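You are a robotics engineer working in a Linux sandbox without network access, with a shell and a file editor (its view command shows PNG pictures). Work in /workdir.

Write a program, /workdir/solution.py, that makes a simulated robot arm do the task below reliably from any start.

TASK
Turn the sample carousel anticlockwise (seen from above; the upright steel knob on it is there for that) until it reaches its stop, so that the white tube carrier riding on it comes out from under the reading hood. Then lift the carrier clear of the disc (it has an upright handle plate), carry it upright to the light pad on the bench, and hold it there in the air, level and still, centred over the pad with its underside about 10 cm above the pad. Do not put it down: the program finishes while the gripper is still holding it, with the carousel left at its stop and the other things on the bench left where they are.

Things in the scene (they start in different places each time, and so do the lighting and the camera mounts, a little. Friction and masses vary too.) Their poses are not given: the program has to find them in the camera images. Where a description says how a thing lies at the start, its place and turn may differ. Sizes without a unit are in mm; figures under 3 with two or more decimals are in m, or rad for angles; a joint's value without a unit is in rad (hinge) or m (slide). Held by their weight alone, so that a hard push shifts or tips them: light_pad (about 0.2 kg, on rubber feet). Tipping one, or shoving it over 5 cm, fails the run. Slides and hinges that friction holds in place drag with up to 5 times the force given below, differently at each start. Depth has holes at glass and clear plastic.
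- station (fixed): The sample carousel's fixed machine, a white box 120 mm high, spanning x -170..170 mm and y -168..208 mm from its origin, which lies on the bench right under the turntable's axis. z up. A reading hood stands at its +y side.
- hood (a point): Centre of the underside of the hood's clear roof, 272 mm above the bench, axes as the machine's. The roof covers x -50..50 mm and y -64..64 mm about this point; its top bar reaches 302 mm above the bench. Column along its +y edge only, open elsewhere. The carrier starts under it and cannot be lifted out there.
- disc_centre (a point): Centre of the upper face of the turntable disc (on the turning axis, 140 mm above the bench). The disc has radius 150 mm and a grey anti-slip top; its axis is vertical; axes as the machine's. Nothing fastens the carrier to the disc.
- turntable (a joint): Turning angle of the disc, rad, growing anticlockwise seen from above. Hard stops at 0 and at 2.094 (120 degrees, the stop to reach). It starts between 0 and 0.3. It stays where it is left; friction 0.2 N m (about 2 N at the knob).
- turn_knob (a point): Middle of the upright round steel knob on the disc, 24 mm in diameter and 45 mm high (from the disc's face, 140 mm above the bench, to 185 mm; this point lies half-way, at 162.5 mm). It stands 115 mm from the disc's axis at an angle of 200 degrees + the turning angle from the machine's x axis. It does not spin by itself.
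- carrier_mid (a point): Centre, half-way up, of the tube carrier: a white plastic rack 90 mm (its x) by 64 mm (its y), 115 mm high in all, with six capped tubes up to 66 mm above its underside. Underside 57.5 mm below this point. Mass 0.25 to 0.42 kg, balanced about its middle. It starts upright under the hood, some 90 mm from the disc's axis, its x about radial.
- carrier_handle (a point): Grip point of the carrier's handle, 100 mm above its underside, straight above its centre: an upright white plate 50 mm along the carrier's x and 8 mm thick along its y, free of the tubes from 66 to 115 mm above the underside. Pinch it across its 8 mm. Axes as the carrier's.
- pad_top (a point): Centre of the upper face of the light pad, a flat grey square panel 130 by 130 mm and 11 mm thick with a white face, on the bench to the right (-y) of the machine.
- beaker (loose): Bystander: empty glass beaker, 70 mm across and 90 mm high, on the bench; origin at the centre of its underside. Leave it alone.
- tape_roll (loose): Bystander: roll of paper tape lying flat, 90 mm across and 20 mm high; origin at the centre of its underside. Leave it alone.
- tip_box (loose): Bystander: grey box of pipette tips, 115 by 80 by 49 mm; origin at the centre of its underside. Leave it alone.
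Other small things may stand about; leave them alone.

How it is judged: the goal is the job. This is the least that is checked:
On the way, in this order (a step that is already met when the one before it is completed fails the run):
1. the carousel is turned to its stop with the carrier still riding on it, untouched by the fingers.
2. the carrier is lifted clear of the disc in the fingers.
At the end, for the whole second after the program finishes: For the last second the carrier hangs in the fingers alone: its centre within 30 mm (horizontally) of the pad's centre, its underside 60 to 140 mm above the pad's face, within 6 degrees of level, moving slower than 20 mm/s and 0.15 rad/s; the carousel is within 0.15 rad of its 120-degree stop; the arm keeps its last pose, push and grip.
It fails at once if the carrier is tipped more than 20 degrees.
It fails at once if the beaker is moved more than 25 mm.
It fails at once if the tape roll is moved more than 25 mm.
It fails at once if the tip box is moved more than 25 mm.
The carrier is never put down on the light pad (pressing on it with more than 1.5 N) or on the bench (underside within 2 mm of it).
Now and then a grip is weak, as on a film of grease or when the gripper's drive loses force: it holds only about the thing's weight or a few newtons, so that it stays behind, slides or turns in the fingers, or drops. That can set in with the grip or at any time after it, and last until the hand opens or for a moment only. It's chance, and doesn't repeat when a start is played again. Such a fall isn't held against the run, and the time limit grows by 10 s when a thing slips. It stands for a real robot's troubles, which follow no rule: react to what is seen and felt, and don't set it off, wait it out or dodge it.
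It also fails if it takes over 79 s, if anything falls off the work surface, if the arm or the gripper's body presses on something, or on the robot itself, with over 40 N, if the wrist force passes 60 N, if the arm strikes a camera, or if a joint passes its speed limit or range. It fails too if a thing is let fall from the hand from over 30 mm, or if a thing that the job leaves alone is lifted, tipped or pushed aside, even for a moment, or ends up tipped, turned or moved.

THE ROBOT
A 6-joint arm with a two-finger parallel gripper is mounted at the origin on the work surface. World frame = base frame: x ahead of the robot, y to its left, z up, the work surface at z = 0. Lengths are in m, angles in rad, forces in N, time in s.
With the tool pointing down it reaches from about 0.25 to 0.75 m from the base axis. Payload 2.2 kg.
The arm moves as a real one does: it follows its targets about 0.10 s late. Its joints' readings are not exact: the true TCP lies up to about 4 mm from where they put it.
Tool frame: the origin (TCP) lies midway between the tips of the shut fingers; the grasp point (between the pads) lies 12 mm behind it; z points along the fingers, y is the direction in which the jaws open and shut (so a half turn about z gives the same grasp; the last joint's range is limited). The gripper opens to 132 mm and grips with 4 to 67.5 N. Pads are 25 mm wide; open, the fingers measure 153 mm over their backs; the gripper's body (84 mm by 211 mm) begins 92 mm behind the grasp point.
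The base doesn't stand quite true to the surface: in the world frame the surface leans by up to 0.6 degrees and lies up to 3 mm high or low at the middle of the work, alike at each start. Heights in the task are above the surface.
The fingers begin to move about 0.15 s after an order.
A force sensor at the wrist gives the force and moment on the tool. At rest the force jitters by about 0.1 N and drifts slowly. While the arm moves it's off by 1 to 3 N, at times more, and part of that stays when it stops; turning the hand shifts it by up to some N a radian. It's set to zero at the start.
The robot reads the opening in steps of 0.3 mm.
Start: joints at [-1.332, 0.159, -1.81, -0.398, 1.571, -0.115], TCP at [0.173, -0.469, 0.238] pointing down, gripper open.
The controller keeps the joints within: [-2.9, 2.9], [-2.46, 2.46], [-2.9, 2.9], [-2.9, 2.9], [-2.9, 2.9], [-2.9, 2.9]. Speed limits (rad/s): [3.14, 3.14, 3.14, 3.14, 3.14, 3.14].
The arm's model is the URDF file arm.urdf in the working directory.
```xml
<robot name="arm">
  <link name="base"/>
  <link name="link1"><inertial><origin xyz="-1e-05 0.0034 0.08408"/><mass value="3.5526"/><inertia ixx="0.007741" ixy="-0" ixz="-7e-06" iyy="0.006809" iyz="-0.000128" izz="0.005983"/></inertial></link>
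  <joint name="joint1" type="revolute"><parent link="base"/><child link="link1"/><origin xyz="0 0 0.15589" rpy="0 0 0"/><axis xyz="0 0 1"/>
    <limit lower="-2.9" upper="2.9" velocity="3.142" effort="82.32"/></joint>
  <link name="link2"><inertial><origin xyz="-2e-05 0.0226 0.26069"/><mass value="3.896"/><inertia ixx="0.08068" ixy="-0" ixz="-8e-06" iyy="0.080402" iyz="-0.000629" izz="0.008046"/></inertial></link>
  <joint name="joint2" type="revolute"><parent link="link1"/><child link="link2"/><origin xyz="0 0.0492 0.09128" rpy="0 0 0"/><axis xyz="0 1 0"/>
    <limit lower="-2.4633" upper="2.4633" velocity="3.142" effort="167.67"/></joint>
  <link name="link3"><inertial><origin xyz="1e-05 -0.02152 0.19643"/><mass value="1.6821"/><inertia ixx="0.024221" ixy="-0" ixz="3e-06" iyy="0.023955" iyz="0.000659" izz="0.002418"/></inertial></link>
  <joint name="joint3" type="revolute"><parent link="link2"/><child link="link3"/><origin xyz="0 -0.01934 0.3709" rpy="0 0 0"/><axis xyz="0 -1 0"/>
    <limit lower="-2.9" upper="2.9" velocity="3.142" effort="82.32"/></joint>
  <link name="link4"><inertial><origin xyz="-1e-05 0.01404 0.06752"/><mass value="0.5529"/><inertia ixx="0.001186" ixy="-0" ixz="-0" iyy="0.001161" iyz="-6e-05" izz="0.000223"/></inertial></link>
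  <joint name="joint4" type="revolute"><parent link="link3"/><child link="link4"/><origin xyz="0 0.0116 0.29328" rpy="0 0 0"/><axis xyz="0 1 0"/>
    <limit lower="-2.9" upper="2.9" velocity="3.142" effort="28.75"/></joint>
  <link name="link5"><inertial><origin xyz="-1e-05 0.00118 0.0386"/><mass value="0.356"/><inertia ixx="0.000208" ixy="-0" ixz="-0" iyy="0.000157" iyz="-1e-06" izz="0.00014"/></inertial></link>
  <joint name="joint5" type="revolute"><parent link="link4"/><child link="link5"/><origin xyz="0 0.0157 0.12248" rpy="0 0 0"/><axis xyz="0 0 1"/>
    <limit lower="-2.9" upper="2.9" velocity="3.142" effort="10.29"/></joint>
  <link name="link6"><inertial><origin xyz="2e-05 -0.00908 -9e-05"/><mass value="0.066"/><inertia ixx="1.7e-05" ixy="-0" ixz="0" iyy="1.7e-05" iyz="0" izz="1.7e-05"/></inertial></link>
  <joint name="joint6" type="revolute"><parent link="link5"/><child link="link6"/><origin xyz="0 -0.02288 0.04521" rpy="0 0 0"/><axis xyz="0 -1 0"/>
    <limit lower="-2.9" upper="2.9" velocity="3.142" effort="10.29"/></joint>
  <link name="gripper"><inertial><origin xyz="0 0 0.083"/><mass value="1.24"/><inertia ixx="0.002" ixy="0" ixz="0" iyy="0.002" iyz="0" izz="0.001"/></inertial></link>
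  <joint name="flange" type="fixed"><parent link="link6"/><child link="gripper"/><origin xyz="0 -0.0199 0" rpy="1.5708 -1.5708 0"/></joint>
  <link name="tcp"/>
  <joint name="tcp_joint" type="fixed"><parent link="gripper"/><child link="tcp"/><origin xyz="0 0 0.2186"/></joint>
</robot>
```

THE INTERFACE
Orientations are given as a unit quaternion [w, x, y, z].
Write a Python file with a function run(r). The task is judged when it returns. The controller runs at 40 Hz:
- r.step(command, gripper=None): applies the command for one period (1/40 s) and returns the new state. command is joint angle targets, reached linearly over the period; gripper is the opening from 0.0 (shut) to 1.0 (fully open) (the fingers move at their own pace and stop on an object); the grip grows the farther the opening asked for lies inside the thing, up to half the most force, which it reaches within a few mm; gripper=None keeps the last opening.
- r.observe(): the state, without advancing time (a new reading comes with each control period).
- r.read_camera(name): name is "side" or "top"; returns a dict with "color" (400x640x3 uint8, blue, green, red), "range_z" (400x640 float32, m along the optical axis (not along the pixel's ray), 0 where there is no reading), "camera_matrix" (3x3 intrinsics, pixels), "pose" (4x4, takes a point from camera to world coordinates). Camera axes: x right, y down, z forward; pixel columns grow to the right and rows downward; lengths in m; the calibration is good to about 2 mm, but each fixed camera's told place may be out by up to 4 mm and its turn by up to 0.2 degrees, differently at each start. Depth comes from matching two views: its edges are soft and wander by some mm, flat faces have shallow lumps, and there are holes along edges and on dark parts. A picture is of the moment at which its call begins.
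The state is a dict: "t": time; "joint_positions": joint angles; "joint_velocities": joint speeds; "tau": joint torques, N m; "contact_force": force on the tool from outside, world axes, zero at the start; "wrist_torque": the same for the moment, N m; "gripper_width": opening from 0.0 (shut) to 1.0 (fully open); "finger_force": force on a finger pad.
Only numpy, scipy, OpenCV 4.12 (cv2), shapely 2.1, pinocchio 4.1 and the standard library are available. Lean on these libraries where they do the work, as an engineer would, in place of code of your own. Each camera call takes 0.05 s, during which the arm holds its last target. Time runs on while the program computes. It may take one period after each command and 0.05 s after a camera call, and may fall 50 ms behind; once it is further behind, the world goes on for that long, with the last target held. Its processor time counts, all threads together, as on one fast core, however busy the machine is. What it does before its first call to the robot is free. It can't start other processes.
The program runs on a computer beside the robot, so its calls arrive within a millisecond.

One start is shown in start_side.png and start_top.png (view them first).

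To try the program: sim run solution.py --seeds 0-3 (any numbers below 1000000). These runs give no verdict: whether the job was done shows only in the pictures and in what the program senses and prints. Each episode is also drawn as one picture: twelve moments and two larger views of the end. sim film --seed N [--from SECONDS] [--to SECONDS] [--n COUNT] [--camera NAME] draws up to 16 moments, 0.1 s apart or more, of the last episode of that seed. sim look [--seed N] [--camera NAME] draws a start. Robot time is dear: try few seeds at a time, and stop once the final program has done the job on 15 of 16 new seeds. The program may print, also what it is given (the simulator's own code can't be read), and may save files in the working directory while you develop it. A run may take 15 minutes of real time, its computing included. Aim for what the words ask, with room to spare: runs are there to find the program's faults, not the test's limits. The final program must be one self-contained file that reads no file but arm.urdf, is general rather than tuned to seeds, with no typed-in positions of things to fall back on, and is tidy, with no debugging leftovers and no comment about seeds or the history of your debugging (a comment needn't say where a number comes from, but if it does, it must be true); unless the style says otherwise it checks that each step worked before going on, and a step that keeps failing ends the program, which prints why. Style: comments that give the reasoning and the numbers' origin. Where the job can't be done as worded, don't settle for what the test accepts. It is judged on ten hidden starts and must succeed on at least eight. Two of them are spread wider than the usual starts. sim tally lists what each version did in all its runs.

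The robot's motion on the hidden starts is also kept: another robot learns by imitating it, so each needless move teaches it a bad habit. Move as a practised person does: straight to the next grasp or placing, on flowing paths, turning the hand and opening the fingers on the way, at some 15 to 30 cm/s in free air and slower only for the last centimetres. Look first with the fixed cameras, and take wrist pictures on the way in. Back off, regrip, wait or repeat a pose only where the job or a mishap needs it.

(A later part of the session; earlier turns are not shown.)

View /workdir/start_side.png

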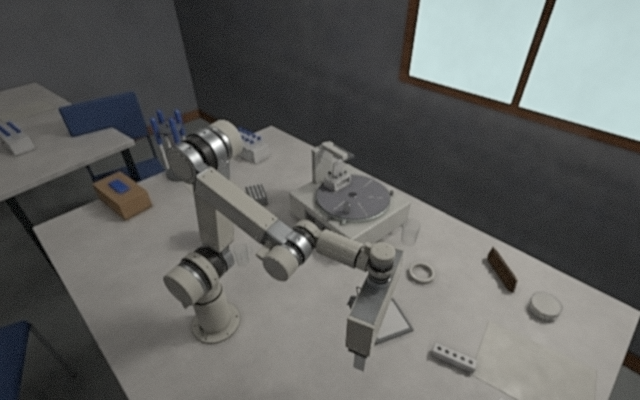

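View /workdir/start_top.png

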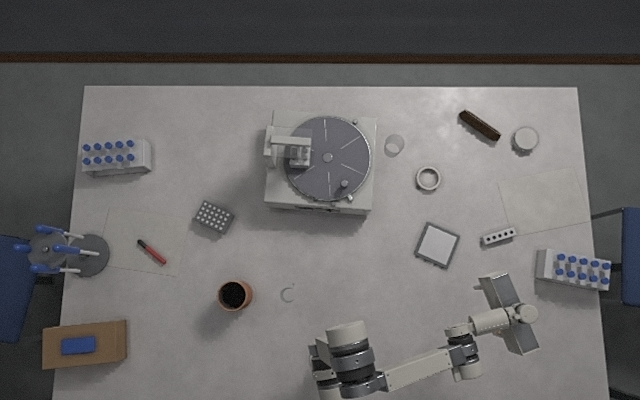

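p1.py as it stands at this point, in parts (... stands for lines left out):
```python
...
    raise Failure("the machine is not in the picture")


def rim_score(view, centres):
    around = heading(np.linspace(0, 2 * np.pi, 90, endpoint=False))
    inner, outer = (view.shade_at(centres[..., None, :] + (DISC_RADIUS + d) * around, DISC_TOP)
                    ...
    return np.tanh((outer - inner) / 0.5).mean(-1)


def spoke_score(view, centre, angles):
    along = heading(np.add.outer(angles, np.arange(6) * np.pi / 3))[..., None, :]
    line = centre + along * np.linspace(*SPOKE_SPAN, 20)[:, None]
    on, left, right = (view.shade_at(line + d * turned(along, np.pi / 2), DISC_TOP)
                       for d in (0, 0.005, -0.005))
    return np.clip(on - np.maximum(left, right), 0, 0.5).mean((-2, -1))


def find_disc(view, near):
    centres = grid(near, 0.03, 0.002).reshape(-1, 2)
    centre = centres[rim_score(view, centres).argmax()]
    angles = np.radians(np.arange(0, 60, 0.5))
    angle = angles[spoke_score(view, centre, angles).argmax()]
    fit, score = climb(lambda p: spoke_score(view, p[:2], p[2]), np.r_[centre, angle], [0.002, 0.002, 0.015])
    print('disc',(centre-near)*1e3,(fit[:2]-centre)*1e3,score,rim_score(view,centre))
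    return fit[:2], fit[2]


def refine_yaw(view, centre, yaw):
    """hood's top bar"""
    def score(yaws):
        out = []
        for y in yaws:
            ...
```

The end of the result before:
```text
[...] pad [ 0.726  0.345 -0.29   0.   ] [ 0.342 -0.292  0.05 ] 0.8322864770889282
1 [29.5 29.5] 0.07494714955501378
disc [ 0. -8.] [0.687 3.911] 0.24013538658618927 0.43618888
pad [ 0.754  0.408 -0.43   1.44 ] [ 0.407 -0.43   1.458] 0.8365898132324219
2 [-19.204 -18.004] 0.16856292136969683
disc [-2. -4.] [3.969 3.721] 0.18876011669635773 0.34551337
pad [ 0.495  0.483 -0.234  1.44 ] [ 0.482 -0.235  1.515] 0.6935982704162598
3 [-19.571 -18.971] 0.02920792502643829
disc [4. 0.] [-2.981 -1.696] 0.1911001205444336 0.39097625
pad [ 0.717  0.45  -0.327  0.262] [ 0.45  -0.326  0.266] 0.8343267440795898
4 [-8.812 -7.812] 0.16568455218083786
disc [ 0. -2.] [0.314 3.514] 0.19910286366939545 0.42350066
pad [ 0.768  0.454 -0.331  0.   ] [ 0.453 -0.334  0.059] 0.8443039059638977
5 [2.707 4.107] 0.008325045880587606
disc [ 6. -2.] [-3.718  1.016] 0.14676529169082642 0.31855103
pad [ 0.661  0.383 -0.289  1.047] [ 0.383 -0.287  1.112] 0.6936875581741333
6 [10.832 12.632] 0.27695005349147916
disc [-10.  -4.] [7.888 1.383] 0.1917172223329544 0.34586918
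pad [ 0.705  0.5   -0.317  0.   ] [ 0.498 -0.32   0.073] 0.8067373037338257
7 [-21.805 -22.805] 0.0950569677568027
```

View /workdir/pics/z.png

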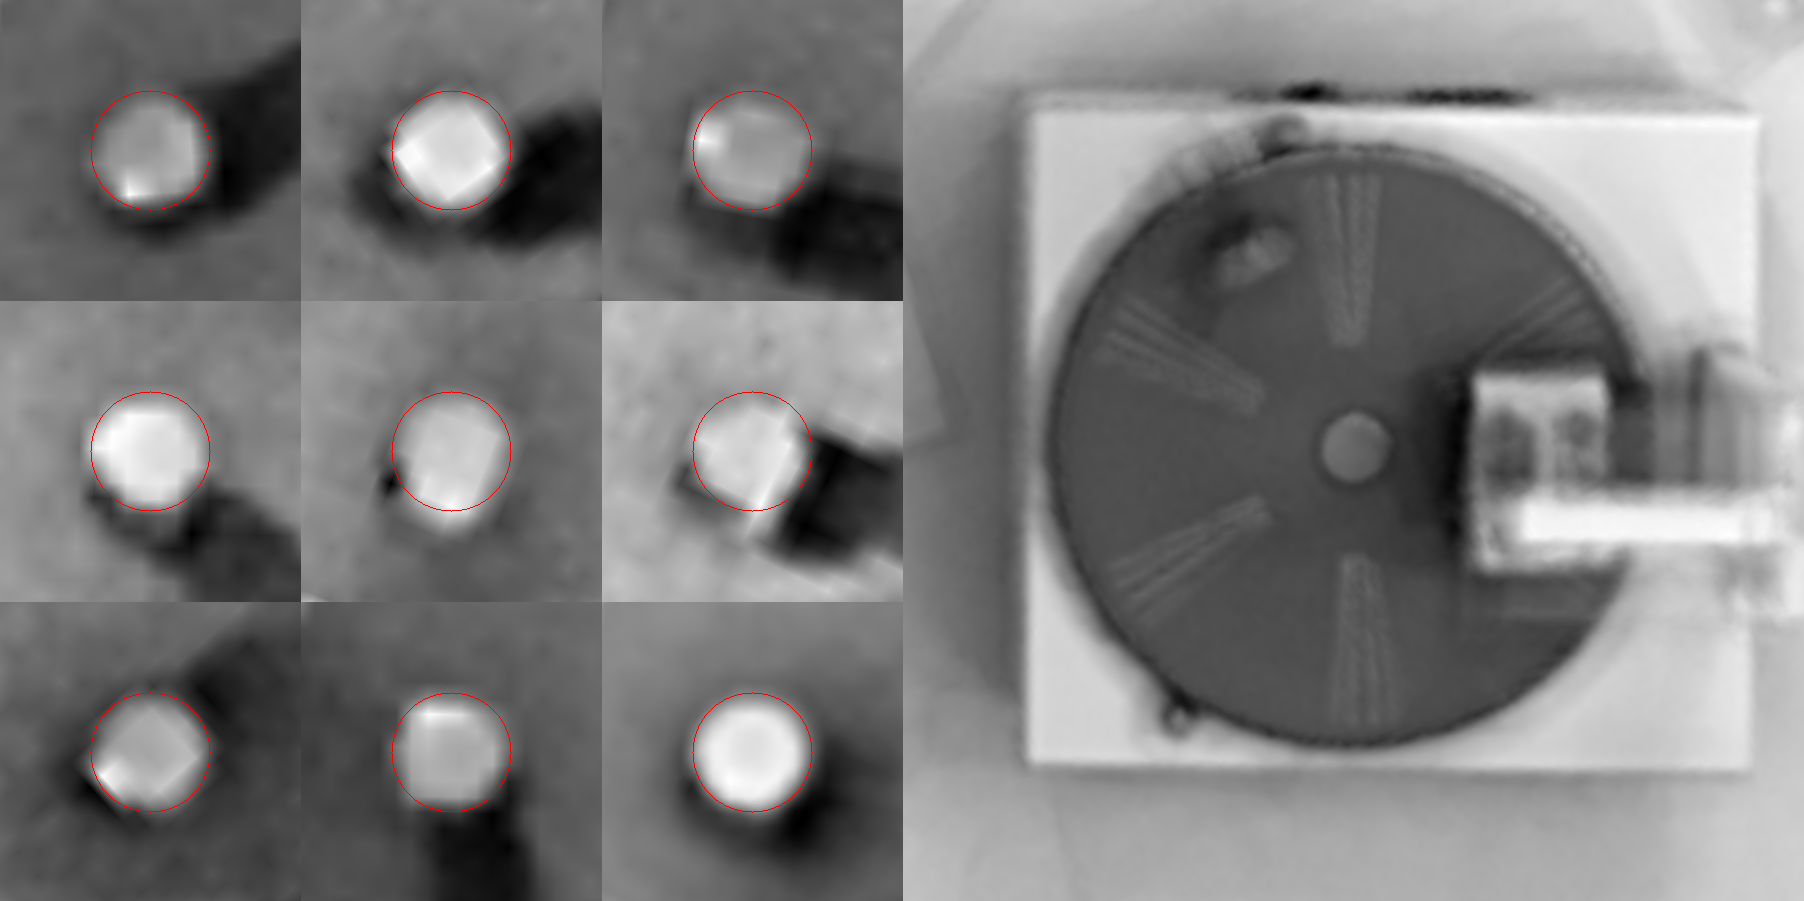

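```bash
cd /workdir; python3 - <<'E'
s=open('p1.py').read()
a=s.index("def rim_score");b=s.index("def refine_yaw")
s=s[:a]+'''
def spoke_score(view, centre, angles):
    along = heading(np.add.outer(angles, SPOKE_ANGLES))[..., None, :]
    line = centre + along * np.linspace(*SPOKE_SPAN, 20)[:, None]
    on, left, right = (view.shade_at(line + d * turned(along, np.pi / 2), DISC_TOP)
                       for d in (0, 0.005, -0.005))
    return np.clip(on - np.maximum(left, right), 0, 0.5).mean((-2, -1))

SPOKE_ANGLES = np.radians(np.arange(6) * 60 - 25)
def find_disc(view, near):
    lines = np.minimum(cv2.morphologyEx(view.shade, cv2.MORPH_TOPHAT, np.ones((3, 3), np.uint8)), 0.4)
    centres = grid(near, 0.021, 0.003).reshape(-1, 2)
    angles = np.radians(np.arange(0, 60, 1.5))
    spokes = heading(np.add.outer(angles, SPOKE_ANGLES))[..., None, :] * np.linspace(*SPOKE_SPAN, 7)[:, None]
    match = view.sample(lines, centres[:, None, None] + spokes.reshape(len(angles), -1, 2), DISC_TOP).mean(-1)
    i, j = np.unravel_index(match.argmax(), match.shape)
    fit, score = climb(lambda p: spoke_score(view, p[:2], p[2]), np.r_[centres[i], angles[j]], [0.002, 0.002, 0.015])
    print('disc',(centres[i]-near)*1e3,(fit[:2]-centres[i])*1e3,score)
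    return fit[:2], fit[2]

'''+s[b:]
open('p1.py','w').write(s)
E
cat > m1.py <<'E'

import pickle
DT=1/40; STROKE=.132
class Arm:
    def __init__(self, r):
        self.r = r
        self.model = pin.buildModelFromUrdf("arm.urdf")
        self.data = self.model.createData()
        self.frame = self.model.getFrameId("tcp")
        self.state = r.observe()
        self.q = np.array(self.state["joint_positions"])
        self.target = self.pose()
        self.opening = STROKE
        self.log=[];self.tag='';self.pics=[]
    def pose(self):
        tcp = self.forward(np.array(self.state["joint_positions"]))
        return np.r_[tcp.translation, bearing(tcp.rotation[:2, 1])]
    def forward(self, q):
        pin.framesForwardKinematics(self.model, self.data, q)
        return self.data.oMf[self.frame]
    def solve(self, pose, q):
        c, s = heading(pose[3])
        goal = pin.SE3(np.array([[-s, c, 0], [c, s, 0], [0, 0, -1.0]]), pose[:3].copy())
        for _ in range(30):
            error = pin.log6(self.forward(q).actInv(goal)).vector
            if np.abs(error).max() < 1e-5:
                return q
            J = pin.computeFrameJacobian(self.model, self.data, q, self.frame)
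            q = q + np.linalg.solve(J.T @ J + 1e-6 * np.eye(6), J.T @ error)
        raise Failure("out of reach")
    def step(self, pose=None, opening=None):
        if pose is not None:
            self.q, self.target = self.solve(pose, self.q), pose
        if opening is not None:
            self.opening = opening
        self.state = self.r.step(self.q, gripper=self.opening / STROKE)
        self.log.append(dict(self.state,tag=self.tag,target=self.target,pose=self.pose()))
    def snap(self):
        self.pics.append((self.tag,self.pose(),self.r.read_camera('top'),self.r.read_camera('side')))

def glide(start, corners, yaw, speed=0.28, slow_in=0.02, slow_out=0.0, radius=0.04, turn_span=(0,0.8)):
    points = np.vstack([start[:3], corners])
    path = [points[:1]]
    u = np.linspace(0, 1, 30)[:, None]
    for a, b, c in zip(points, points[1:], points[2:]):
        enter, leave = (b + (p - b) * min(0.5, radius / max(np.linalg.norm(p - b),1e-9)) for p in (a, c))
        path.append((1 - u) ** 2 * enter + 2 * u * (1 - u) * b + u ** 2 * leave)
    path = np.vstack(path + [points[-1:]])
    along = np.r_[0, np.cumsum(np.linalg.norm(np.diff(path, axis=0), axis=1))]
    s, ds = np.linspace(0, along[-1], 200, retstep=True)
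    path = np.stack([np.interp(s, along, p) for p in path.T], 1)
    bend = np.linalg.norm(np.gradient(np.gradient(path, ds, axis=0), ds, axis=0), axis=1)
    ACC=.8
    limit = np.minimum(speed, np.sqrt(ACC / (bend + 1e-6)))
    limit[(s < slow_out) | (s > s[-1] - slow_in)] = 0.07
    limit[[0, -1]] = 0
    v = np.sqrt((limit ** 2 + 2 * ACC * np.abs(s[:, None] - s)).min(1))
    t = np.r_[0, np.cumsum(2 * ds / (v[1:] + v[:-1]))]
    share = np.clip((t / t[-1] - turn_span[0]) / np.ptp(turn_span), 0, 1)
    poses = np.c_[path, start[3] + (yaw - start[3]) * share ** 2 * (3 - 2 * share)]
    ticks = np.linspace(0, t[-1], int(t[-1] / DT) + 2)[1:]
    return np.stack([np.interp(ticks, t, p) for p in poses.T], 1)

def run(r):
    np.set_printoptions(precision=4,suppress=True)
    arm=Arm(r)
    try: job(r,arm)
    finally: pickle.dump((arm.log,arm.pics),open('data/r%d.pkl'%(abs(arm.pics[0][2]['pose'][0,3])*1e7),'wb'))
def job(r,arm):
    arm.snap()
    v=View([arm.pics[0][2],r.read_camera('top')])
    c,yaw=find_machine(v);c,a=find_disc(v,c);yaw=refine_yaw(v,c,yaw);pad=find_pad(v,c,yaw)
    ka=yaw+KNOB_PHASE+.15;ka+=wrap(a-ka,np.pi/3);stop=yaw+KNOB_PHASE+STOP_ANGLE
    z0=v.bench(c);k=c+KNOB_ORBIT*heading(ka)
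    print(arm.target,c,yaw,ka,stop,v.slope)
    neutral=arm.target[3]+1.3
    hy=neutral+wrap(ka+np.pi/2+1-neutral,np.pi)-1
    arm.tag='go'
    for p in glide(arm.target,[[*k,z0+.23],[*k,z0+.155]],hy): arm.step(p,.06)
    for _ in range(6): arm.step()
    f0=arm.state['contact_force'];off=np.zeros(2);base=arm.target.copy()
    arm.tag='close'
    def dead(f,d): return f-np.clip(f,-d,d)
    for _ in range(40):
        f=(arm.state['contact_force']-f0)[:2]
        off+=dead(f,.5)*.0005*DT
        arm.step(base+[*off,0,0],.018)
    print('off',off);arm.snap()
    arm.tag='turn';th=ka;w=0;hist=[]
    while th<stop+.15:
        f=(arm.state['contact_force']-f0)[:2]
        ft=-f@heading(th+np.pi/2)
        off+=heading(th)*dead(f@heading(th),1.5)*.0005*DT
        left=stop-.09-th
        if left>0: hist.append(ft)
        elif ft>np.median(hist[-30:])+6: break
        if np.linalg.norm(f)>35: print('force');break
        w=min(w+3*DT,1.2,np.sqrt(.15**2+2*2.5*max(left,0)));th+=w*DT
        arm.step(np.r_[c+off+KNOB_ORBIT*heading(th),base[2],hy+th-ka])
    print('stop',th-stop,off,np.median(hist))
    arm.tag='stop'
    for _ in range(10): arm.step()
    arm.tag='open'
    for _ in range(16): arm.step(opening=.055)
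    arm.snap()
    ca=yaw+np.pi/2+stop-ka;cc=c+.09*heading(ca)+off
    arm.tag='over';P=glide(arm.target,[[*arm.target[:2],z0+.285],[*cc,z0+.285],[*cc,z0+.222]],arm.target[3]+wrap(ca-arm.target[3],np.pi))
    for p in P: arm.step(p)
    for _ in range(6): arm.step()
    arm.snap();arm.tag='pinch'
    for _ in range(35): arm.step(opening=0)
    arm.snap();arm.tag='carry'
    for p in glide(arm.target,[[*cc,z0+.29],[*pad[:2],z0+.29],[*pad[:2],v.bench(pad[:2])+.111+.082]],arm.target[3],speed=.22,slow_out=.01): arm.step(p)
    arm.tag='hold'
    for _ in range(30): arm.step()
    arm.snap()
E
cat p1.py m1.py > e1.py; sim run e1.py --seeds 0-1
cat > show.py <<'E'
import pickle,sys,numpy as np
np.set_printoptions(precision=1,suppress=True,linewidth=200,floatmode='fixed')
L,_=pickle.load(open(sys.argv[1],'rb'))
n=int(sys.argv[2]);tags=sys.argv[3:]
for i,s in enumerate(L):
    if i%n or (tags and s['tag'] not in tags): continue
    a=s['pose'][3];R=np.array([[-np.sin(a),np.cos(a),0],[np.cos(a),np.sin(a),0],[0,0,1]])
    print('%.2f'%s['t'],s['tag'],s['pose'][:3]*1e3,'e',R@(s['target']-s['pose'])[:3]*1e3,'F',R@s['contact_force'],'M',R@s['wrist_torque']*100,'w%.1f f%.1f q6 %.1f'%(s['gripper_width']*132,s['finger_force'],s['joint_positions'][5]))
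E
python3 show.py data/r2480590.pkl 3
```

```text
seed 0: ran (16.28 s, 0.06 s of it while the program computed)
  peaks (forces smoothed over 0.04 s; joint_speed as a share of its limit): {'wrist_N': 34.68, 'joint_speed': 0.46}
  printed:
    disc [ 0. -3.] [-0.7283  1.0947] 0.21696311235427856
    pad [ 0.7684  0.5665 -0.3677  0.1309] [ 0.5686 -0.3684  0.1347] 0.7971823811531067
    [ 0.1731 -0.4686  0.2376 -2.7878] [0.5965 0.0173] -0.6548410452246956 3.0690363099833107 4.929817458763964 [0.0023 0.0083]
    off [-0.001  -0.0006]
    stop 0.02321737685757075 [-0.0047 -0.0025] 7.431124110325795
seed 1: ran (16.97 s, 0.07 s of it while the program computed)
  peaks (forces smoothed over 0.04 s; joint_speed as a share of its limit): {'wrist_N': 24.88, 'joint_speed': 0.49}
  printed:
    disc [ 0. -3.] [-0.0566  0.4047] 0.2340085655450821
    pad [ 0.7267  0.3444 -0.29    0.    ] [ 0.3422 -0.2918  0.0532] 0.8315224647521973
    [ 0.1731 -0.4686  0.2376 -2.7878] [0.5994 0.2   ] 0.5145707127661522 4.081471743296169 6.099229216754811 [-0.0004  0.0122]
    off [ 0.0002 -0.0021]
    stop 0.033525684589123195 [-0.0009 -0.0067] 10.479711532808203
seed 0 drawn, picture: /workdir/pics/film_10_0.png
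seed 1 drawn, picture: /workdir/pics/film_10_1.png
2 run
0.23 go [ 173.1 -468.6  237.6] e [-0.5 -0.7 -0.0] F [-0.0  0.0 -0.0] M [-0.1 -0.4  1.0] w132.0 f0.0 q6 -0.1
0.31 go [ 173.1 -468.6  237.9] e [-2.5 -3.2 -0.3] F [ 0.1  0.1 -0.3] M [-0.5  1.9  0.1] w132.0 f0.0 q6 -0.1
0.38 go [ 174.0 -467.8  239.4] e [-7.0 -8.6 -1.9] F [0.6 1.5 0.8] M [-10.0   8.2  -0.3] w130.0 f0.0 q6 -0.1
0.46 go [ 177.5 -462.2  239.3] e [-10.5 -13.4  -2.0] F [0.8 1.0 0.4] M [-10.2   7.3  -0.7] w114.6 f0.0 q6 -0.1
0.53 go [ 183.7 -451.3  238.2] e [-12.5 -17.5  -1.1] F [-0.1  0.8 -1.4] M [-6.2  3.9 -0.8] w94.4 f0.0 q6 -0.1
0.61 go [ 192.4 -437.1  237.7] e [-14.2 -21.1  -0.8] F [-0.1  1.5 -0.1] M [-6.4  4.6 -0.7] w73.7 f0.0 q6 -0.1
0.68 go [ 202.9 -420.4  237.5] e [-14.3 -22.4  -0.9] F [-0.8  1.3  0.2] M [-2.3  0.5 -0.2] w62.8 f0.0 q6 -0.1
0.76 go [ 214.1 -402.7  237.4] e [-13.6 -22.7  -1.1] F [0.1 2.0 0.9] M [ 0.0 -0.1  0.2] w60.5 f0.0 q6 -0.1
0.83 go [ 225.3 -384.9  237.3] e [-12.8 -23.0  -1.2] F [-0.2  1.4  0.1] M [-0.5 -1.7 -0.3] w60.3 f0.0 q6 -0.1
0.91 go [ 236.4 -367.2  237.1] e [-11.9 -23.4  -1.3] F [ 0.2  0.6 -0.8] M [-0.4  0.1  0.4] w60.0 f0.0 q6 -0.1
0.98 go [ 247.5 -349.5  236.9] e [-10.9 -23.9  -1.4] F [-0.1  1.1 -0.9] M [ 0.4 -1.4  0.1] w60.0 f0.0 q6 -0.1
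1.06 go [ 258.6 -331.9  236.7] e [ -9.9 -24.3  -1.4] F [-0.8 -0.1 -0.0] M [ 0.2 -1.9 -0.3] w60.0 f0.0 q6 -0.1
1.13 go [ 269.8 -314.3  236.6] e [ -8.9 -24.8  -1.5] F [-0.3 -0.5 -0.2] M [-0.4 -1.9  0.6] w60.0 f0.0 q6 -0.1
1.21 go [ 281.0 -296.8  236.4] e [ -7.9 -25.2  -1.7] F [-0.5 -1.0 -0.4] M [-0.9 -1.5  0.0] w60.0 f0.0 q6 -0.1
1.28 go [ 292.2 -279.2  236.3] e [ -6.8 -25.6  -1.8] F [-1.0  0.9  0.2] M [-0.6 -1.8  0.1] w60.0 f0.0 q6 -0.1
1.36 go [ 303.4 -261.6  236.2] e [ -5.5 -25.9  -1.9] F [-1.4 -0.8 -0.9] M [ 0.5 -2.0 -0.1] w60.0 f0.0 q6 -0.1
1.43 go [ 314.5 -244.0  236.0] e [ -4.2 -26.2  -2.0] F [ 0.4  0.7 -0.4] M [-0.5 -1.7  0.3] w60.0 f0.0 q6 -0.1
1.51 go [ 325.6 -226.2  235.7] e [ -2.8 -26.3  -2.0] F [-0.1 -0.3 -0.4] M [-0.4 -1.7  0.1] w60.0 f0.0 q6 -0.1
1.58 go [ 336.5 -208.4  235.4] e [ -1.2 -26.4  -1.9] F [-0.7 -0.2  0.1] M [ 1.0 -0.2  0.8] w60.0 f0.0 q6 -0.1
1.66 go [ 347.1 -190.3  235.4] e [  0.9 -26.3  -2.2] F [0.1 0.3 0.4] M [ 0.6 -1.2  0.8] w60.0 f0.0 q6 -0.1
1.73 go [ 357.2 -171.9  235.3] e [  3.5 -26.0  -2.4] F [-0.1 -0.5  0.5] M [-0.3 -0.9  0.6] w60.0 f0.0 q6 -0.1
1.81 go [ 366.8 -153.4  234.0] e [  6.4 -25.7  -1.3] F [-1.4 -0.0 -1.0] M [ 0.5 -4.8  0.1] w60.0 f0.0 q6 -0.1
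1.88 go [ 377.6 -135.8  233.6] e [  8.0 -25.5  -1.2] F [-0.2  0.4 -0.4] M [-0.2 -2.3  0.2] w60.0 f0.0 q6 -0.1
1.96 go [ 388.8 -118.3  233.6] e [  9.0 -25.3  -1.4] F [ 0.4  1.0 -0.1] M [ 1.1 -1.9  0.6] w60.0 f0.0 q6 -0.1
2.03 go [ 399.8 -100.8  233.4] e [ 10.0 -25.0  -1.5] F [ 0.1 -0.2  0.2] M [ 0.2 -1.7  0.6] w60.0 f0.0 q6 -0.1
2.11 go [410.8 -83.2 233.3] e [ 11.0 -24.7  -1.6] F [-0.8  0.2  0.2] M [ 1.1 -2.0  0.6] w60.0 f0.0 q6 -0.1
2.18 go [421.9 -65.7 233.1] e [ 11.9 -24.4  -1.7] F [-1.6  0.4 -0.5] M [ 1.5 -1.7  1.2] w60.0 f0.0 q6 -0.1
2.26 go [432.9 -48.1 232.9] e [ 12.7 -24.2  -1.8] F [-0.3 -0.1  0.7] M [ 0.8 -2.8  1.4] w60.0 f0.0 q6 -0.1
2.33 go [444.0 -30.6 232.8] e [ 13.1 -23.4  -1.9] F [-0.7 -0.8  0.1] M [ 1.3 -2.7  0.6] w60.0 f0.0 q6 -0.1
2.41 go [454.9 -13.5 232.7] e [ 11.7 -19.6  -3.8] F [ 0.2 -0.3  0.1] M [6.7 0.5 0.1] w60.0 f0.0 q6 -0.0
2.48 go [464.4   1.1 231.5] e [  9.2 -14.3  -7.8] F [-0.6 -0.4  0.5] M [9.2 2.5 0.5] w60.0 f0.0 q6 -0.0
2.56 go [471.5  11.9 227.4] e [  6.7  -9.6 -11.9] F [-0.4 -0.5  1.1] M [8.9 1.6 0.9] w60.0 f0.0 q6 -0.0
2.63 go [477.2  19.3 221.1] e [  3.7  -5.8 -17.3] F [-0.8 -0.2  0.3] M [ 7.6 -2.1  0.5] w60.0 f0.0 q6 -0.0
2.71 go [482.7  23.6 212.9] e [ -1.0  -2.0 -23.3] F [-0.2 -0.8  1.0] M [7.7 4.8 0.5] w60.0 f0.0 q6 0.0
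2.78 go [483.7  25.2 199.4] e [ -1.9  -0.3 -20.1] F [ 0.4 -0.2 -1.2] M [4.5 0.3 1.2] w60.0 f0.0 q6 0.0
2.86 go [482.4  25.5 186.6] e [ -0.6  -0.1 -13.6] F [-0.9  0.7 -1.1] M [ 1.2 -4.7  1.1] w60.0 f0.0 q6 0.0
2.93 go [482.1  25.5 178.7] e [ -0.3  -0.1 -11.0] F [-0.8  0.0 -0.7] M [ 1.4 -3.2  0.3] w60.0 f0.0 q6 0.0
3.01 go [482.8  25.5 173.7] e [ -1.0  -0.1 -11.1] F [-1.3  1.0  0.4] M [ 1.6 -3.0  0.4] w60.0 f0.0 q6 0.0
3.08 go [483.1  25.5 167.9] e [-1.3 -0.1 -9.9] F [-0.4 -0.3  0.5] M [ 1.2 -2.0  0.6] w60.0 f0.0 q6 0.0
3.16 go [482.5  25.5 161.6] e [-0.7 -0.1 -6.3] F [-1.1  0.4 -0.8] M [ 0.9 -2.6  0.3] w60.0 f0.0 q6 0.0
3.23 go [481.8  25.6 157.3] e [-0.0 -0.1 -1.9] F [-0.7  0.6 -0.9] M [ 1.2 -2.3  0.5] w60.0 f0.0 q6 0.0
3.31 go [481.7  25.6 155.8] e [ 0.1 -0.1 -0.5] F [-0.8  0.4 -0.5] M [ 2.0 -2.5  0.6] w60.0 f0.0 q6 0.0
3.38 close [481.9  25.6 155.8] e [-0.1 -0.1 -0.5] F [-0.9  0.4 -0.0] M [ 1.1 -2.8  1.1] w60.0 f0.0 q6 0.0
3.46 close [482.0  25.5 155.9] e [-0.2 -0.1 -0.5] F [-0.9  0.3  0.1] M [ 0.9 -2.0  0.9] w60.0 f0.0 q6 0.0
3.53 close [482.0  25.6 155.9] e [-0.2 -0.1 -0.5] F [-0.9  0.2  0.0] M [ 1.4 -2.5  0.5] w48.5 f0.0 q6 0.0
3.61 close [482.0  25.5 155.9] e [-0.2 -0.2 -0.5] F [-1.0 -2.4 -0.3] M [-33.6  -4.7   0.7] w29.4 f3.3 q6 0.0
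3.68 close [481.8  25.1 155.8] e [-0.2 -0.5 -0.4] F [-5.4  1.9  2.1] M [ -14.8 -104.8  -15.8] w22.4 f33.7 q6 0.0
3.76 close [481.8  25.1 155.8] e [-0.3 -0.4 -0.4] F [-4.9  2.0  2.0] M [-23.9 -94.1 -15.7] w22.4 f33.7 q6 0.0
3.83 close [481.8  25.1 155.8] e [-0.4 -0.4 -0.4] F [-2.7  1.9  3.0] M [-23.4 -43.2 -14.9] w22.4 f33.7 q6 0.0
3.91 close [481.8  25.1 155.8] e [-0.4 -0.3 -0.4] F [-2.8  2.6  3.1] M [-46.4 -47.8 -15.1] w22.4 f33.7 q6 0.0
3.98 close [481.8  25.1 155.8] e [-0.5 -0.3 -0.4] F [-2.7  3.2  3.8] M [-58.7 -45.6 -15.1] w22.4 f33.7 q6 0.0
4.06 close [481.8  25.1 155.8] e [-0.6 -0.2 -0.4] F [-4.3  3.6  7.0] M [-68.3 -83.1 -15.5] w22.4 f33.7 q6 0.0
4.13 close [481.8  25.1 155.8] e [-0.7 -0.1 -0.4] F [-4.3  3.8  7.6] M [-68.4 -85.1 -15.9] w22.4 f33.7 q6 0.0
4.21 close [481.9  25.1 155.8] e [-0.9  0.0 -0.4] F [-4.7  3.7  8.4] M [-68.7 -91.0 -15.9] w22.4 f33.7 q6 0.0
4.28 close [481.9  25.1 155.8] e [-1.0  0.1 -0.4] F [-4.9  3.6  9.3] M [-69.9 -98.5 -15.8] w22.4 f33.7 q6 0.0
4.46 turn [481.9  25.1 155.7] e [-1.1  0.8 -0.4] F [-5.4  3.7 10.8] M [ -70.0 -107.8  -16.9] w22.4 f33.7 q6 0.0
4.53 turn [481.9  25.1 155.7] e [-1.2  3.4 -0.4] F [-5.7  3.0 11.9] M [ -57.1 -115.0  -46.1] w22.4 f33.7 q6 0.0
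4.61 turn [482.1  25.1 155.7] e [-1.6  8.0 -0.4] F [ 1.8 -1.5  4.9] M [37.8 61.8 -2.4] w22.4 f33.7 q6 -0.0
4.68 turn [482.2  23.2 155.7] e [-1.8 12.4 -0.3] F [-4.9 -2.8 14.0] M [ 90.1 -82.1 -10.1] w22.4 f33.7 q6 -0.1
4.76 turn [482.1  18.0 155.5] e [-2.0 15.5 -0.2] F [-19.7  -5.0  27.4] M [ 125.3 -416.5  -16.6] w22.4 f33.8 q6 -0.1
4.83 turn [482.2  10.4 155.4] e [-2.5 17.9 -0.0] F [-18.2  -6.3  24.2] M [ 147.9 -392.2   -8.8] w22.4 f33.8 q6 -0.2
4.91 turn [482.8   1.3 155.5] e [-2.4 18.9 -0.1] F [11.0 -2.4  2.2] M [ 58.8 262.8 -16.4] w22.4 f33.7 q6 -0.3
4.98 turn [484.4  -8.4 155.4] e [-1.9 19.2 -0.0] F [-3.3 -5.2 11.8] M [130.4 -64.8  -1.4] w22.4 f33.7 q6 -0.4
5.06 turn [487.0 -18.5 155.3] e [-1.9 19.0  0.1] F [-12.4  -6.3  18.2] M [ 157.0 -241.8    8.4] w22.4 f33.7 q6 -0.5
5.13 turn [490.6 -28.6 155.1] e [-2.0 18.5  0.2] F [-15.6  -8.3  18.9] M [ 183.6 -292.8   19.2] w22.4 f33.7 q6 -0.7
5.21 turn [495.1 -38.3 155.1] e [-2.2 18.0  0.3] F [-15.1  -8.0  19.5] M [ 199.1 -298.8   30.0] w22.4 f33.7 q6 -0.8
5.28 turn [500.6 -47.4 155.0] e [-2.5 17.4  0.3] F [-12.8  -7.4  17.3] M [ 177.9 -257.1   23.9] w22.4 f33.7 q6 -0.9
5.36 turn [506.9 -56.0 155.0] e [-2.6 16.9  0.4] F [-12.7  -9.1  17.5] M [ 190.2 -251.2   31.9] w22.4 f33.7 q6 -1.0
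5.43 turn [513.8 -63.9 154.9] e [-2.7 16.5  0.4] F [-12.4  -9.5  16.4] M [ 195.2 -241.6   35.4] w22.4 f33.7 q6 -1.1
5.51 turn [521.5 -71.2 154.9] e [-2.8 16.1  0.4] F [-12.8  -9.9  16.5] M [ 204.8 -230.0   44.3] w22.4 f33.7 q6 -1.2
5.58 turn [529.8 -77.6 154.9] e [-2.9 15.7  0.5] F [-11.6 -11.1  16.1] M [ 215.0 -214.7   51.1] w22.4 f33.7 q6 -1.3
5.66 turn [538.6 -83.3 154.9] e [-3.0 15.2  0.5] F [-10.2 -10.7  15.0] M [ 215.2 -196.6   52.7] w22.4 f33.8 q6 -1.4
5.73 turn [547.9 -88.0 154.9] e [-3.1 14.8  0.5] F [-10.1 -10.6  15.2] M [ 224.6 -180.2   59.6] w22.4 f33.8 q6 -1.5
5.81 turn [557.6 -91.9 154.9] e [-3.1 14.5  0.4] F [ -9.4 -11.1  14.1] M [ 226.1 -164.0   61.6] w22.4 f33.8 q6 -1.5
5.88 turn [567.6 -94.9 154.9] e [-3.1 13.9  0.4] F [ -8.8 -11.9  14.3] M [ 231.7 -136.7   67.5] w22.4 f33.8 q6 -1.6
5.96 turn [577.9 -97.2 155.0] e [-2.8 11.8  0.4] F [-0.8 -6.6 10.7] M [135.1   6.5  18.9] w22.4 f33.8 q6 -1.7
6.03 turn [587.2 -98.3 155.0] e [-2.6  9.2  0.3] F [ 4.4 -7.0 11.8] M [135.4 128.3  26.0] w22.4 f33.8 q6 -1.8
6.11 turn [594.8 -98.6 155.1] e [-2.4  6.9  0.3] F [ 5.1 -6.7 11.9] M [125.0 138.1  25.9] w22.4 f33.8 q6 -1.9
6.18 turn [600.5 -98.4 155.1] e [-2.2  4.6  0.3] F [ 4.2 -7.2 12.4] M [125.4 123.1  29.4] w22.4 f33.8 q6 -1.9
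6.26 turn [604.5 -98.1 155.1] e [-2.1  2.4  0.3] F [ 3.7 -7.5 12.1] M [125.4 114.7  32.1] w22.4 f33.8 q6 -1.9
6.33 turn [606.8 -97.8 155.1] e [-2.0  1.3  0.3] F [ 3.5 -7.2 12.1] M [117.1 107.8  29.1] w22.4 f33.8 q6 -2.0
6.41 turn [608.2 -97.7 155.1] e [-1.9  1.2  0.2] F [ 3.3 -6.5 11.3] M [107.0 100.7  21.6] w22.4 f33.8 q6 -2.0
6.48 turn [609.4 -97.5 155.2] e [-1.8  1.3  0.2] F [ 3.1 -6.8 11.1] M [105.8  97.0  20.6] w22.4 f33.8 q6 -2.0
6.56 turn [610.6 -97.3 155.2] e [-1.8  1.3  0.2] F [ 2.7 -7.2 11.0] M [108.1  94.3  22.2] w22.4 f33.8 q6 -2.0
6.63 turn [611.9 -97.1 155.2] e [-1.7  1.3  0.2] F [ 3.0 -6.9 11.2] M [111.4  90.9  24.7] w22.4 f33.8 q6 -2.0
6.71 turn [613.1 -96.9 155.2] e [-1.6  1.3  0.2] F [ 2.8 -6.6 11.4] M [112.6  88.1  26.4] w22.4 f33.8 q6 -2.0
6.78 turn [614.3 -96.7 155.2] e [-1.5  1.3  0.2] F [ 2.6 -7.2 11.2] M [115.1  85.6  26.5] w22.4 f33.8 q6 -2.0
6.86 turn [615.6 -96.5 155.2] e [-1.4  1.4  0.2] F [ 2.5 -7.0 11.5] M [116.1  83.0  28.0] w22.4 f33.8 q6 -2.0
6.93 turn [616.8 -96.2 155.2] e [-1.4  1.3  0.2] F [ 2.6 -7.1 11.6] M [116.9  81.2  28.1] w22.4 f33.8 q6 -2.0
7.01 stop [617.0 -96.2 155.1] e [-1.3  2.0  0.3] F [  6.8 -21.8  21.9] M [438.1 176.4 -11.7] w22.4 f33.8 q6 -2.0
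7.08 stop [617.0 -96.2 155.0] e [-1.3  2.0  0.3] F [  8.1 -25.0  24.0] M [514.6 203.6 -18.9] w22.4 f33.8 q6 -2.1
7.16 stop [617.0 -96.2 155.0] e [-1.3  2.0  0.3] F [  8.0 -24.5  23.6] M [503.0 198.3 -20.6] w22.4 f33.8 q6 -2.1
7.23 stop [617.0 -96.2 155.0] e [-1.3  2.0  0.3] F [  8.0 -24.5  23.5] M [504.1 199.3 -20.5] w22.4 f33.8 q6 -2.1
7.31 open [617.0 -96.2 155.0] e [-1.3  2.0  0.3] F [  7.9 -24.5  23.4] M [504.2 197.8 -21.1] w22.4 f33.8 q6 -2.1
7.38 open [617.0 -96.2 155.0] e [-1.3  2.0  0.3] F [  7.8 -24.5  23.5] M [504.4 198.3 -20.9] w22.4 f33.8 q6 -2.1
7.46 open [616.9 -96.1 153.2] e [-1.5  2.1  2.2] F [-1.2 -1.2  0.0] M [ 6.1 -4.2  2.4] w33.9 f0.0 q6 -2.1
7.53 open [616.9 -96.0 152.0] e [-1.5  2.1  3.4] F [-1.2 -0.7 -0.7] M [ 2.9 -2.2  2.1] w49.6 f0.0 q6 -2.1
7.61 open [617.8 -96.3 152.7] e [-1.1  1.3  2.7] F [-1.3 -0.7 -0.2] M [ 2.0 -1.8  1.9] w53.8 f0.0 q6 -2.1
7.78 over [619.2 -96.9 154.3] e [-0.1  0.0  2.4] F [-1.1 -0.6 -0.3] M [ 2.2 -0.6  1.4] w54.9 f0.0 q6 -2.1
7.86 over [619.1 -97.0 154.6] e [-0.0  0.2  7.0] F [-1.3 -0.6  0.0] M [ 1.0 -1.7  1.8] w54.9 f0.0 q6 -2.1
7.93 over [618.2 -96.8 155.6] e [-0.4  1.1 15.7] F [-0.7 -0.6 -1.5] M [ 0.9 -2.7  1.4] w54.9 f0.0 q6 -2.0
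8.01 over [617.5 -96.7 162.5] e [-0.7  1.6 23.0] F [-1.7 -1.2 -1.8] M [ 0.9 -1.5  2.0] w54.9 f0.0 q6 -2.0
8.08 over [617.9 -96.8 175.9] e [-0.5  1.4 28.4] F [-0.9 -0.6 -0.8] M [ 0.4 -0.8  1.5] w54.9 f0.0 q6 -2.0
8.16 over [618.2 -96.8 193.8] e [-0.3  1.1 31.4] F [-1.4 -1.6 -0.8] M [ 1.3 -1.4  2.0] w54.9 f0.0 q6 -2.0
8.23 over [618.8 -97.0 214.8] e [-0.1  0.5 30.2] F [-1.2 -0.8  0.5] M [ 2.0 -2.0  1.7] w54.9 f0.0 q6 -2.0
8.31 over [619.6 -97.1 236.0] e [ 1.7 -1.3 24.4] F [-2.2 -0.7  0.6] M [ 0.9 -5.2  1.8] w54.9 f0.0 q6 -1.9
8.38 over [619.6 -96.0 253.6] e [ 4.8 -4.2 18.1] F [-2.3 -0.6  1.9] M [-2.3 -5.6  2.0] w54.9 f0.0 q6 -1.9
8.46 over [617.1 -92.6 265.9] e [ 7.8 -6.9 13.6] F [-2.0 -0.7  1.2] M [-2.6 -7.2  1.9] w54.9 f0.0 q6 -1.8
8.53 over [612.8 -86.7 274.8] e [ 11.1 -10.3   9.4] F [-1.4 -0.3 -1.3] M [ 0.1 -5.9  2.2] w54.9 f0.0 q6 -1.8
8.61 over [608.1 -78.5 282.9] e [ 14.8 -16.1   2.4] F [-3.1  0.8  1.0] M [-10.7  -9.4   1.3] w54.9 f0.0 q6 -1.7
8.68 over [597.6 -66.3 284.6] e [ 17.7 -19.0   0.7] F [-2.8  0.3 -0.3] M [-2.5 -7.9  1.4] w54.9 f0.0 q6 -1.7
8.76 over [585.0 -51.0 283.8] e [ 18.1 -20.1   1.6] F [-1.1  1.2  0.0] M [-0.5 -4.4  0.9] w54.9 f0.0 q6 -1.6
8.83 over [571.9 -34.3 283.5] e [ 17.2 -20.5   1.9] F [-1.3 -0.7 -1.1] M [ 2.4 -0.7  1.2] w54.9 f0.0 q6 -1.6
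8.91 over [559.0 -17.5 283.8] e [ 16.2 -21.1   1.6] F [-2.1 -0.4  0.2] M [ 0.3 -1.1  1.3] w54.9 f0.0 q6 -1.5
8.98 over [546.2  -0.8 284.1] e [ 14.7 -20.8   1.1] F [-1.8 -0.6  0.8] M [ 1.7 -0.1  1.4] w54.9 f0.0 q6 -1.4
9.06 over [534.0  15.1 284.2] e [ 11.3 -17.6  -1.5] F [-1.8 -1.7  0.6] M [7.8 3.4 0.4] w54.9 f0.0 q6 -1.4
9.13 over [524.2  28.3 283.0] e [  7.2 -13.3  -5.8] F [-1.1 -0.8  1.3] M [10.1  4.6  0.6] w54.9 f0.0 q6 -1.3
9.21 over [517.1  37.8 278.8] e [ 3.9 -9.2 -9.8] F [-1.9 -1.5  0.0] M [10.0  2.8  0.9] w54.9 f0.0 q6 -1.3
9.28 over [512.6  43.8 271.4] e [  1.1  -5.5 -13.8] F [-1.1 -0.8  0.6] M [8.5 3.1 1.1] w54.9 f0.0 q6 -1.3
9.36 over [510.1  46.8 262.2] e [ -0.8  -2.2 -15.5] F [-0.7 -1.1  0.3] M [8.5 2.2 1.2] w54.9 f0.0 q6 -1.2
9.43 over [509.2  47.6 253.0] e [ -1.1  -1.1 -12.8] F [-1.0 -0.7  0.3] M [ 5.7 -0.7  0.5] w54.9 f0.0 q6 -1.2
9.51 over [508.8  47.6 245.2] e [ -1.0  -0.7 -10.2] F [-1.4 -0.8 -0.7] M [ 3.7 -2.0  0.5] w54.9 f0.0 q6 -1.2
9.58 over [509.1  47.6 239.5] e [-1.1 -1.0 -9.7] F [-1.3 -0.0  0.2] M [ 1.9 -1.0  0.8] w54.9 f0.0 q6 -1.2
9.66 over [509.1  47.6 233.6] e [-1.1 -1.0 -8.9] F [-1.7  0.3  0.4] M [ 2.7 -1.9  1.2] w54.9 f0.0 q6 -1.2
9.73 over [508.5  47.5 227.5] e [-0.8 -0.4 -5.1] F [-1.5 -0.2 -0.6] M [ 2.5 -1.8  1.7] w54.9 f0.0 q6 -1.2
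9.81 over [507.7  47.5 223.4] e [-0.6  0.3 -1.0] F [-1.6 -0.4 -0.8] M [ 3.0 -0.7  0.9] w54.9 f0.0 q6 -1.2
9.88 over [507.7  47.5 222.5] e [-0.5  0.3 -0.1] F [-1.5 -0.3 -0.3] M [ 3.4 -1.1  1.0] w54.9 f0.0 q6 -1.2
10.06 pinch [508.1  47.5 222.7] e [-0.7 -0.1 -0.4] F [-1.3 -0.2  0.2] M [ 2.1 -1.6  1.6] w54.9 f0.0 q6 -1.2
10.13 pinch [508.1  47.5 222.7] e [-0.7 -0.1 -0.4] F [-1.5 -0.2  0.1] M [ 2.4 -1.6  0.7] w54.9 f0.0 q6 -1.2
10.21 pinch [508.1  47.5 222.7] e [-0.7 -0.1 -0.4] F [-1.4 -0.2  0.4] M [-0.0 -0.7  1.4] w43.4 f0.0 q6 -1.2
10.28 pinch [507.8  47.5 222.4] e [-0.6  0.2 -0.0] F [-1.5 -0.3  0.0] M [ 3.0 -1.6  1.5] w24.4 f0.0 q6 -1.2
10.36 pinch [507.9  47.3 222.4] e [-0.5  0.0 -0.1] F [-3.3 -0.4  2.0] M [ 76.9 -46.7   4.1] w7.8 f33.9 q6 -1.2
10.43 pinch [507.6  47.3 221.9] e [-0.3  0.4  0.4] F [-1.0  0.0 -1.8] M [-1.3 11.8  1.1] w7.8 f33.6 q6 -1.2
10.51 pinch [507.6  47.3 221.9] e [-0.3  0.4  0.4] F [-1.5 -0.1 -1.5] M [ 0.1 -1.2  1.1] w7.8 f33.7 q6 -1.2
10.58 pinch [507.6  47.3 221.9] e [-0.3  0.4  0.4] F [-1.4 -0.2 -1.6] M [ 0.5 -1.8  1.6] w7.8 f33.7 q6 -1.2
10.66 pinch [507.6  47.3 221.9] e [-0.3  0.4  0.4] F [-1.5 -0.0 -1.5] M [ 0.2 -1.3  1.0] w7.8 f33.7 q6 -1.2
10.73 pinch [507.6  47.3 221.9] e [-0.3  0.4  0.4] F [-1.5 -0.2 -1.7] M [ 0.4 -2.2  0.2] w7.8 f33.7 q6 -1.2
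10.81 pinch [507.6  47.3 221.9] e [-0.3  0.4  0.4] F [-1.5 -0.1 -1.5] M [ 0.1 -1.1  0.9] w7.8 f33.7 q6 -1.2
10.98 carry [507.6  47.3 221.9] e [-0.3  0.4  1.3] F [-1.4 -0.1 -1.5] M [ 0.2 -1.7  0.9] w7.8 f33.7 q6 -1.2
11.06 carry [507.6  47.3 221.9] e [-0.3  0.4  4.3] F [-1.6 -0.1 -1.6] M [ 1.4 -1.6  1.5] w7.8 f33.7 q6 -1.2
11.13 carry [506.8  47.3 221.9] e [-0.1  1.0  9.6] F [-1.1  0.9 -1.2] M [-34.9  21.3  -0.8] w7.8 f33.6 q6 -1.2
11.21 carry [504.8  47.3 223.9] e [ 0.6  2.9 15.6] F [-1.2 -1.3 -5.3] M [ 9.0 -5.5  2.0] w7.8 f33.6 q6 -1.2
11.28 carry [504.8  47.4 231.4] e [ 0.6  2.9 20.6] F [-1.6 -0.7 -4.3] M [ 0.5 -1.2  1.1] w7.8 f33.6 q6 -1.2
11.36 carry [505.2  47.3 243.3] e [-0.5  3.1 23.2] F [-2.0 -0.4 -4.0] M [ 0.2 -2.9  1.3] w7.8 f33.6 q6 -1.2
11.43 carry [506.1  46.6 257.8] e [-4.1  4.2 19.2] F [-1.2 -0.4 -3.8] M [6.3 7.9 1.9] w7.8 f33.6 q6 -1.2
11.51 carry [507.7  43.1 270.7] e [-8.4  5.4 13.8] F [-0.5 -0.5 -2.8] M [ 4.2 10.1  0.7] w7.8 f33.6 q6 -1.2
11.58 carry [509.0  36.1 279.3] e [-13.0   7.7   9.8] F [-0.3 -1.2 -2.4] M [ 7.5 11.2  1.4] w7.8 f33.6 q6 -1.2
11.66 carry [510.5  25.0 284.6] e [-17.3  10.1   5.8] F [-0.7 -0.3 -2.2] M [ 6.4 12.4  1.4] w7.8 f33.6 q6 -1.3
11.73 carry [512.6  10.0 288.3] e [-18.4  10.9   2.0] F [-1.5  0.8 -2.6] M [2.0 1.1 2.0] w7.8 f33.6 q6 -1.3
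11.81 carry [514.7  -6.3 290.8] e [-18.2  11.1  -0.4] F [-1.9 -0.8 -2.2] M [ 3.7 -2.7  1.3] w7.8 f33.6 q6 -1.3
11.88 carry [516.9 -22.7 291.3] e [-18.0  11.3  -0.9] F [-2.2 -0.5 -3.6] M [ 2.7 -2.9  1.3] w7.8 f33.6 q6 -1.4
11.96 carry [519.2 -39.0 291.1] e [-17.9  11.4  -0.7] F [-1.4  0.5 -3.5] M [ 2.9 -3.1  1.2] w7.8 f33.6 q6 -1.4
12.03 carry [521.5 -55.3 291.0] e [-17.9  11.4  -0.7] F [-2.1 -0.3 -3.8] M [ 2.6 -2.4  1.5] w7.8 f33.6 q6 -1.4
12.11 carry [523.9 -71.5 291.1] e [-17.9  11.4  -0.7] F [-1.5 -0.1 -3.2] M [ 3.0 -1.8  0.7] w7.8 f33.6 q6 -1.4
12.18 carry [526.4 -87.8 291.1] e [-18.0  11.3  -0.7] F [-1.2  0.1 -2.8] M [ 2.3 -3.2  1.5] w7.8 f33.6 q6 -1.5
12.26 carry [ 528.8 -104.0  291.1] e [-18.0  11.3  -0.8] F [-0.4 -0.8 -3.2] M [ 2.8 -3.1  1.5] w7.8 f33.6 q6 -1.5
12.33 carry [ 531.2 -120.2  291.2] e [-18.1  11.3  -0.8] F [-0.9 -0.3 -2.6] M [ 2.2 -2.5  1.2] w7.8 f33.6 q6 -1.5
12.41 carry [ 533.6 -136.5  291.2] e [-18.1  11.3  -0.9] F [-0.9 -1.2 -3.3] M [ 2.2 -2.9  1.8] w7.8 f33.6 q6 -1.6
12.48 carry [ 536.0 -152.7  291.3] e [-18.1  11.3  -0.9] F [-0.8 -1.2 -2.8] M [ 2.1 -1.4  1.1] w7.8 f33.6 q6 -1.6
12.56 carry [ 538.4 -168.9  291.3] e [-18.2  11.2  -0.9] F [-0.3 -0.7 -3.1] M [ 3.1 -2.6  1.4] w7.8 f33.6 q6 -1.6
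12.63 carry [ 540.8 -185.2  291.3] e [-18.2  11.2  -0.9] F [-1.1 -1.0 -2.6] M [ 2.3 -2.8  1.5] w7.8 f33.6 q6 -1.6
12.71 carry [ 543.3 -201.4  291.4] e [-18.2  11.2  -1.0] F [-2.2 -0.4 -2.8] M [ 1.9 -2.3  2.0] w7.8 f33.6 q6 -1.7
12.78 carry [ 545.7 -217.6  291.4] e [-18.3  11.2  -1.0] F [-1.5 -1.2 -2.9] M [ 2.3 -2.9  1.9] w7.8 f33.6 q6 -1.7
12.86 carry [ 548.1 -233.9  291.4] e [-18.3  11.2  -1.1] F [-1.5 -0.7 -3.4] M [ 2.4 -3.5  1.6] w7.8 f33.6 q6 -1.7
12.93 carry [ 550.5 -250.1  291.5] e [-18.3  11.1  -1.1] F [-1.5 -0.1 -3.3] M [ 2.1 -2.8  1.2] w7.8 f33.6 q6 -1.7
13.01 carry [ 552.9 -266.4  291.5] e [-18.4  11.1  -1.2] F [-2.1  0.2 -3.1] M [ 2.3 -3.4  1.0] w7.8 f33.6 q6 -1.7
13.08 carry [ 555.3 -282.7  291.6] e [-18.4  11.1  -1.2] F [-1.0  0.5 -2.9] M [ 2.4 -2.6  1.6] w7.8 f33.6 q6 -1.8
13.16 carry [ 557.8 -298.9  291.6] e [-18.4  11.0  -1.3] F [-1.2  0.0 -2.7] M [ 2.7 -3.0  1.9] w7.8 f33.6 q6 -1.8
13.23 carry [ 560.2 -315.2  291.7] e [-18.4  11.0  -1.7] F [-1.2 -0.4 -3.5] M [ 2.5 -3.0  1.1] w7.8 f33.6 q6 -1.8
13.31 carry [ 562.7 -331.4  291.5] e [-15.9   9.4  -5.1] F [-1.8  0.2 -2.9] M [ 0.5 -8.8  0.9] w7.8 f33.6 q6 -1.8
13.38 carry [ 565.2 -346.1  289.3] e [-11.4   6.5  -9.6] F [-2.3  0.6 -2.3] M [ -6.4 -15.8   1.3] w7.8 f33.6 q6 -1.8
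13.46 carry [ 565.8 -356.1  282.7] e [ -7.7   5.4 -12.9] F [-1.8 -0.6 -1.2] M [  6.8 -13.2   1.4] w7.8 f33.6 q6 -1.9
13.53 carry [ 567.0 -363.4  273.5] e [ -3.9   3.1 -17.9] F [-1.3 -1.0 -2.9] M [  7.3 -12.4   1.1] w7.8 f33.6 q6 -1.9
13.61 carry [ 569.3 -368.6  262.9] e [ -0.1  -0.8 -23.7] F [-2.2  0.4 -1.6] M [-11.8 -15.7   1.2] w7.8 f33.6 q6 -1.9
13.68 carry [ 569.3 -369.3  246.9] e [  0.6  -1.0 -22.4] F [-1.4  0.5 -2.9] M [-0.6 -6.9  1.2] w7.8 f33.6 q6 -1.9
13.76 carry [ 568.4 -368.6  230.3] e [  0.3   0.1 -16.2] F [-1.7 -0.4 -4.2] M [ 3.9 -5.0  2.1] w7.8 f33.6 q6 -1.9
13.83 carry [ 567.8 -368.2  218.0] e [  0.1   0.7 -10.1] F [-2.2 -0.9 -4.6] M [ 4.2 -3.8  1.6] w7.8 f33.6 q6 -1.9
13.91 carry [ 568.0 -368.3  210.7] e [ 0.1  0.5 -8.0] F [-1.8 -0.6 -3.7] M [ 3.9 -3.7  1.6] w7.8 f33.6 q6 -1.9
13.98 carry [ 568.7 -368.8  205.9] e [ 0.4 -0.3 -8.5] F [-1.6 -0.5 -2.1] M [-0.4 -4.7  1.7] w7.8 f33.6 q6 -1.9
14.06 carry [ 568.9 -369.0  200.7] e [ 0.5 -0.6 -8.1] F [-0.9 -0.5 -2.6] M [ 0.8 -3.9  1.6] w7.8 f33.6 q6 -1.9
14.13 carry [ 568.6 -368.8  195.0] e [ 0.3 -0.2 -4.9] F [-1.3 -0.5 -3.7] M [ 2.3 -3.8  1.8] w7.8 f33.6 q6 -1.9
14.21 hold [ 568.2 -368.5  191.0] e [ 0.2  0.3 -0.9] F [-1.3 -0.2 -3.9] M [ 3.4 -3.3  1.2] w7.8 f33.6 q6 -1.9
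14.28 hold [ 568.2 -368.4  189.9] e [0.2 0.3 0.2] F [-1.4 -0.5 -3.6] M [ 3.0 -4.1  2.1] w7.8 f33.6 q6 -1.9
14.36 hold [ 568.4 -368.6  190.1] e [ 0.3  0.0 -0.0] F [-1.5 -0.3 -3.2] M [ 0.9 -4.0  0.8] w7.8 f33.6 q6 -1.9
14.43 hold [ 568.4 -368.7  190.1] e [ 0.3  0.0 -0.0] F [-1.5 -0.3 -3.3] M [ 2.2 -3.3  1.9] w7.8 f33.6 q6 -1.9
14.51 hold [ 568.5 -368.6  190.1] e [ 0.2 -0.0 -0.0] F [-1.4 -0.4 -2.9] M [ 2.1 -2.7  1.0] w7.8 f33.6 q6 -1.9
14.58 hold [ 568.5 -368.6  190.1] e [ 0.2 -0.0 -0.0] F [-1.4 -0.4 -3.2] M [ 2.3 -5.5  1.8] w7.8 f33.6 q6 -1.9
14.66 hold [ 568.5 -368.6  190.1] e [ 0.2 -0.0 -0.0] F [-1.6 -0.5 -3.1] M [ 2.2 -4.2  2.0] w7.8 f33.6 q6 -1.9
14.73 hold [ 568.5 -368.6  190.1] e [ 0.2 -0.0 -0.0] F [-1.5 -0.3 -3.1] M [ 2.2 -4.0  1.8] w7.8 f33.6 q6 -1.9
14.81 hold [ 568.5 -368.6  190.1] e [ 0.2 -0.0 -0.0] F [-1.4 -0.3 -3.1] M [ 2.2 -4.3  2.0] w7.8 f33.6 q6 -1.9
14.88 hold [ 568.5 -368.5  190.1] e [ 0.1 -0.0 -0.0] F [-1.5 -0.4 -3.1] M [ 2.0 -4.6  1.8] w7.8 f33.6 q6 -1.9
```

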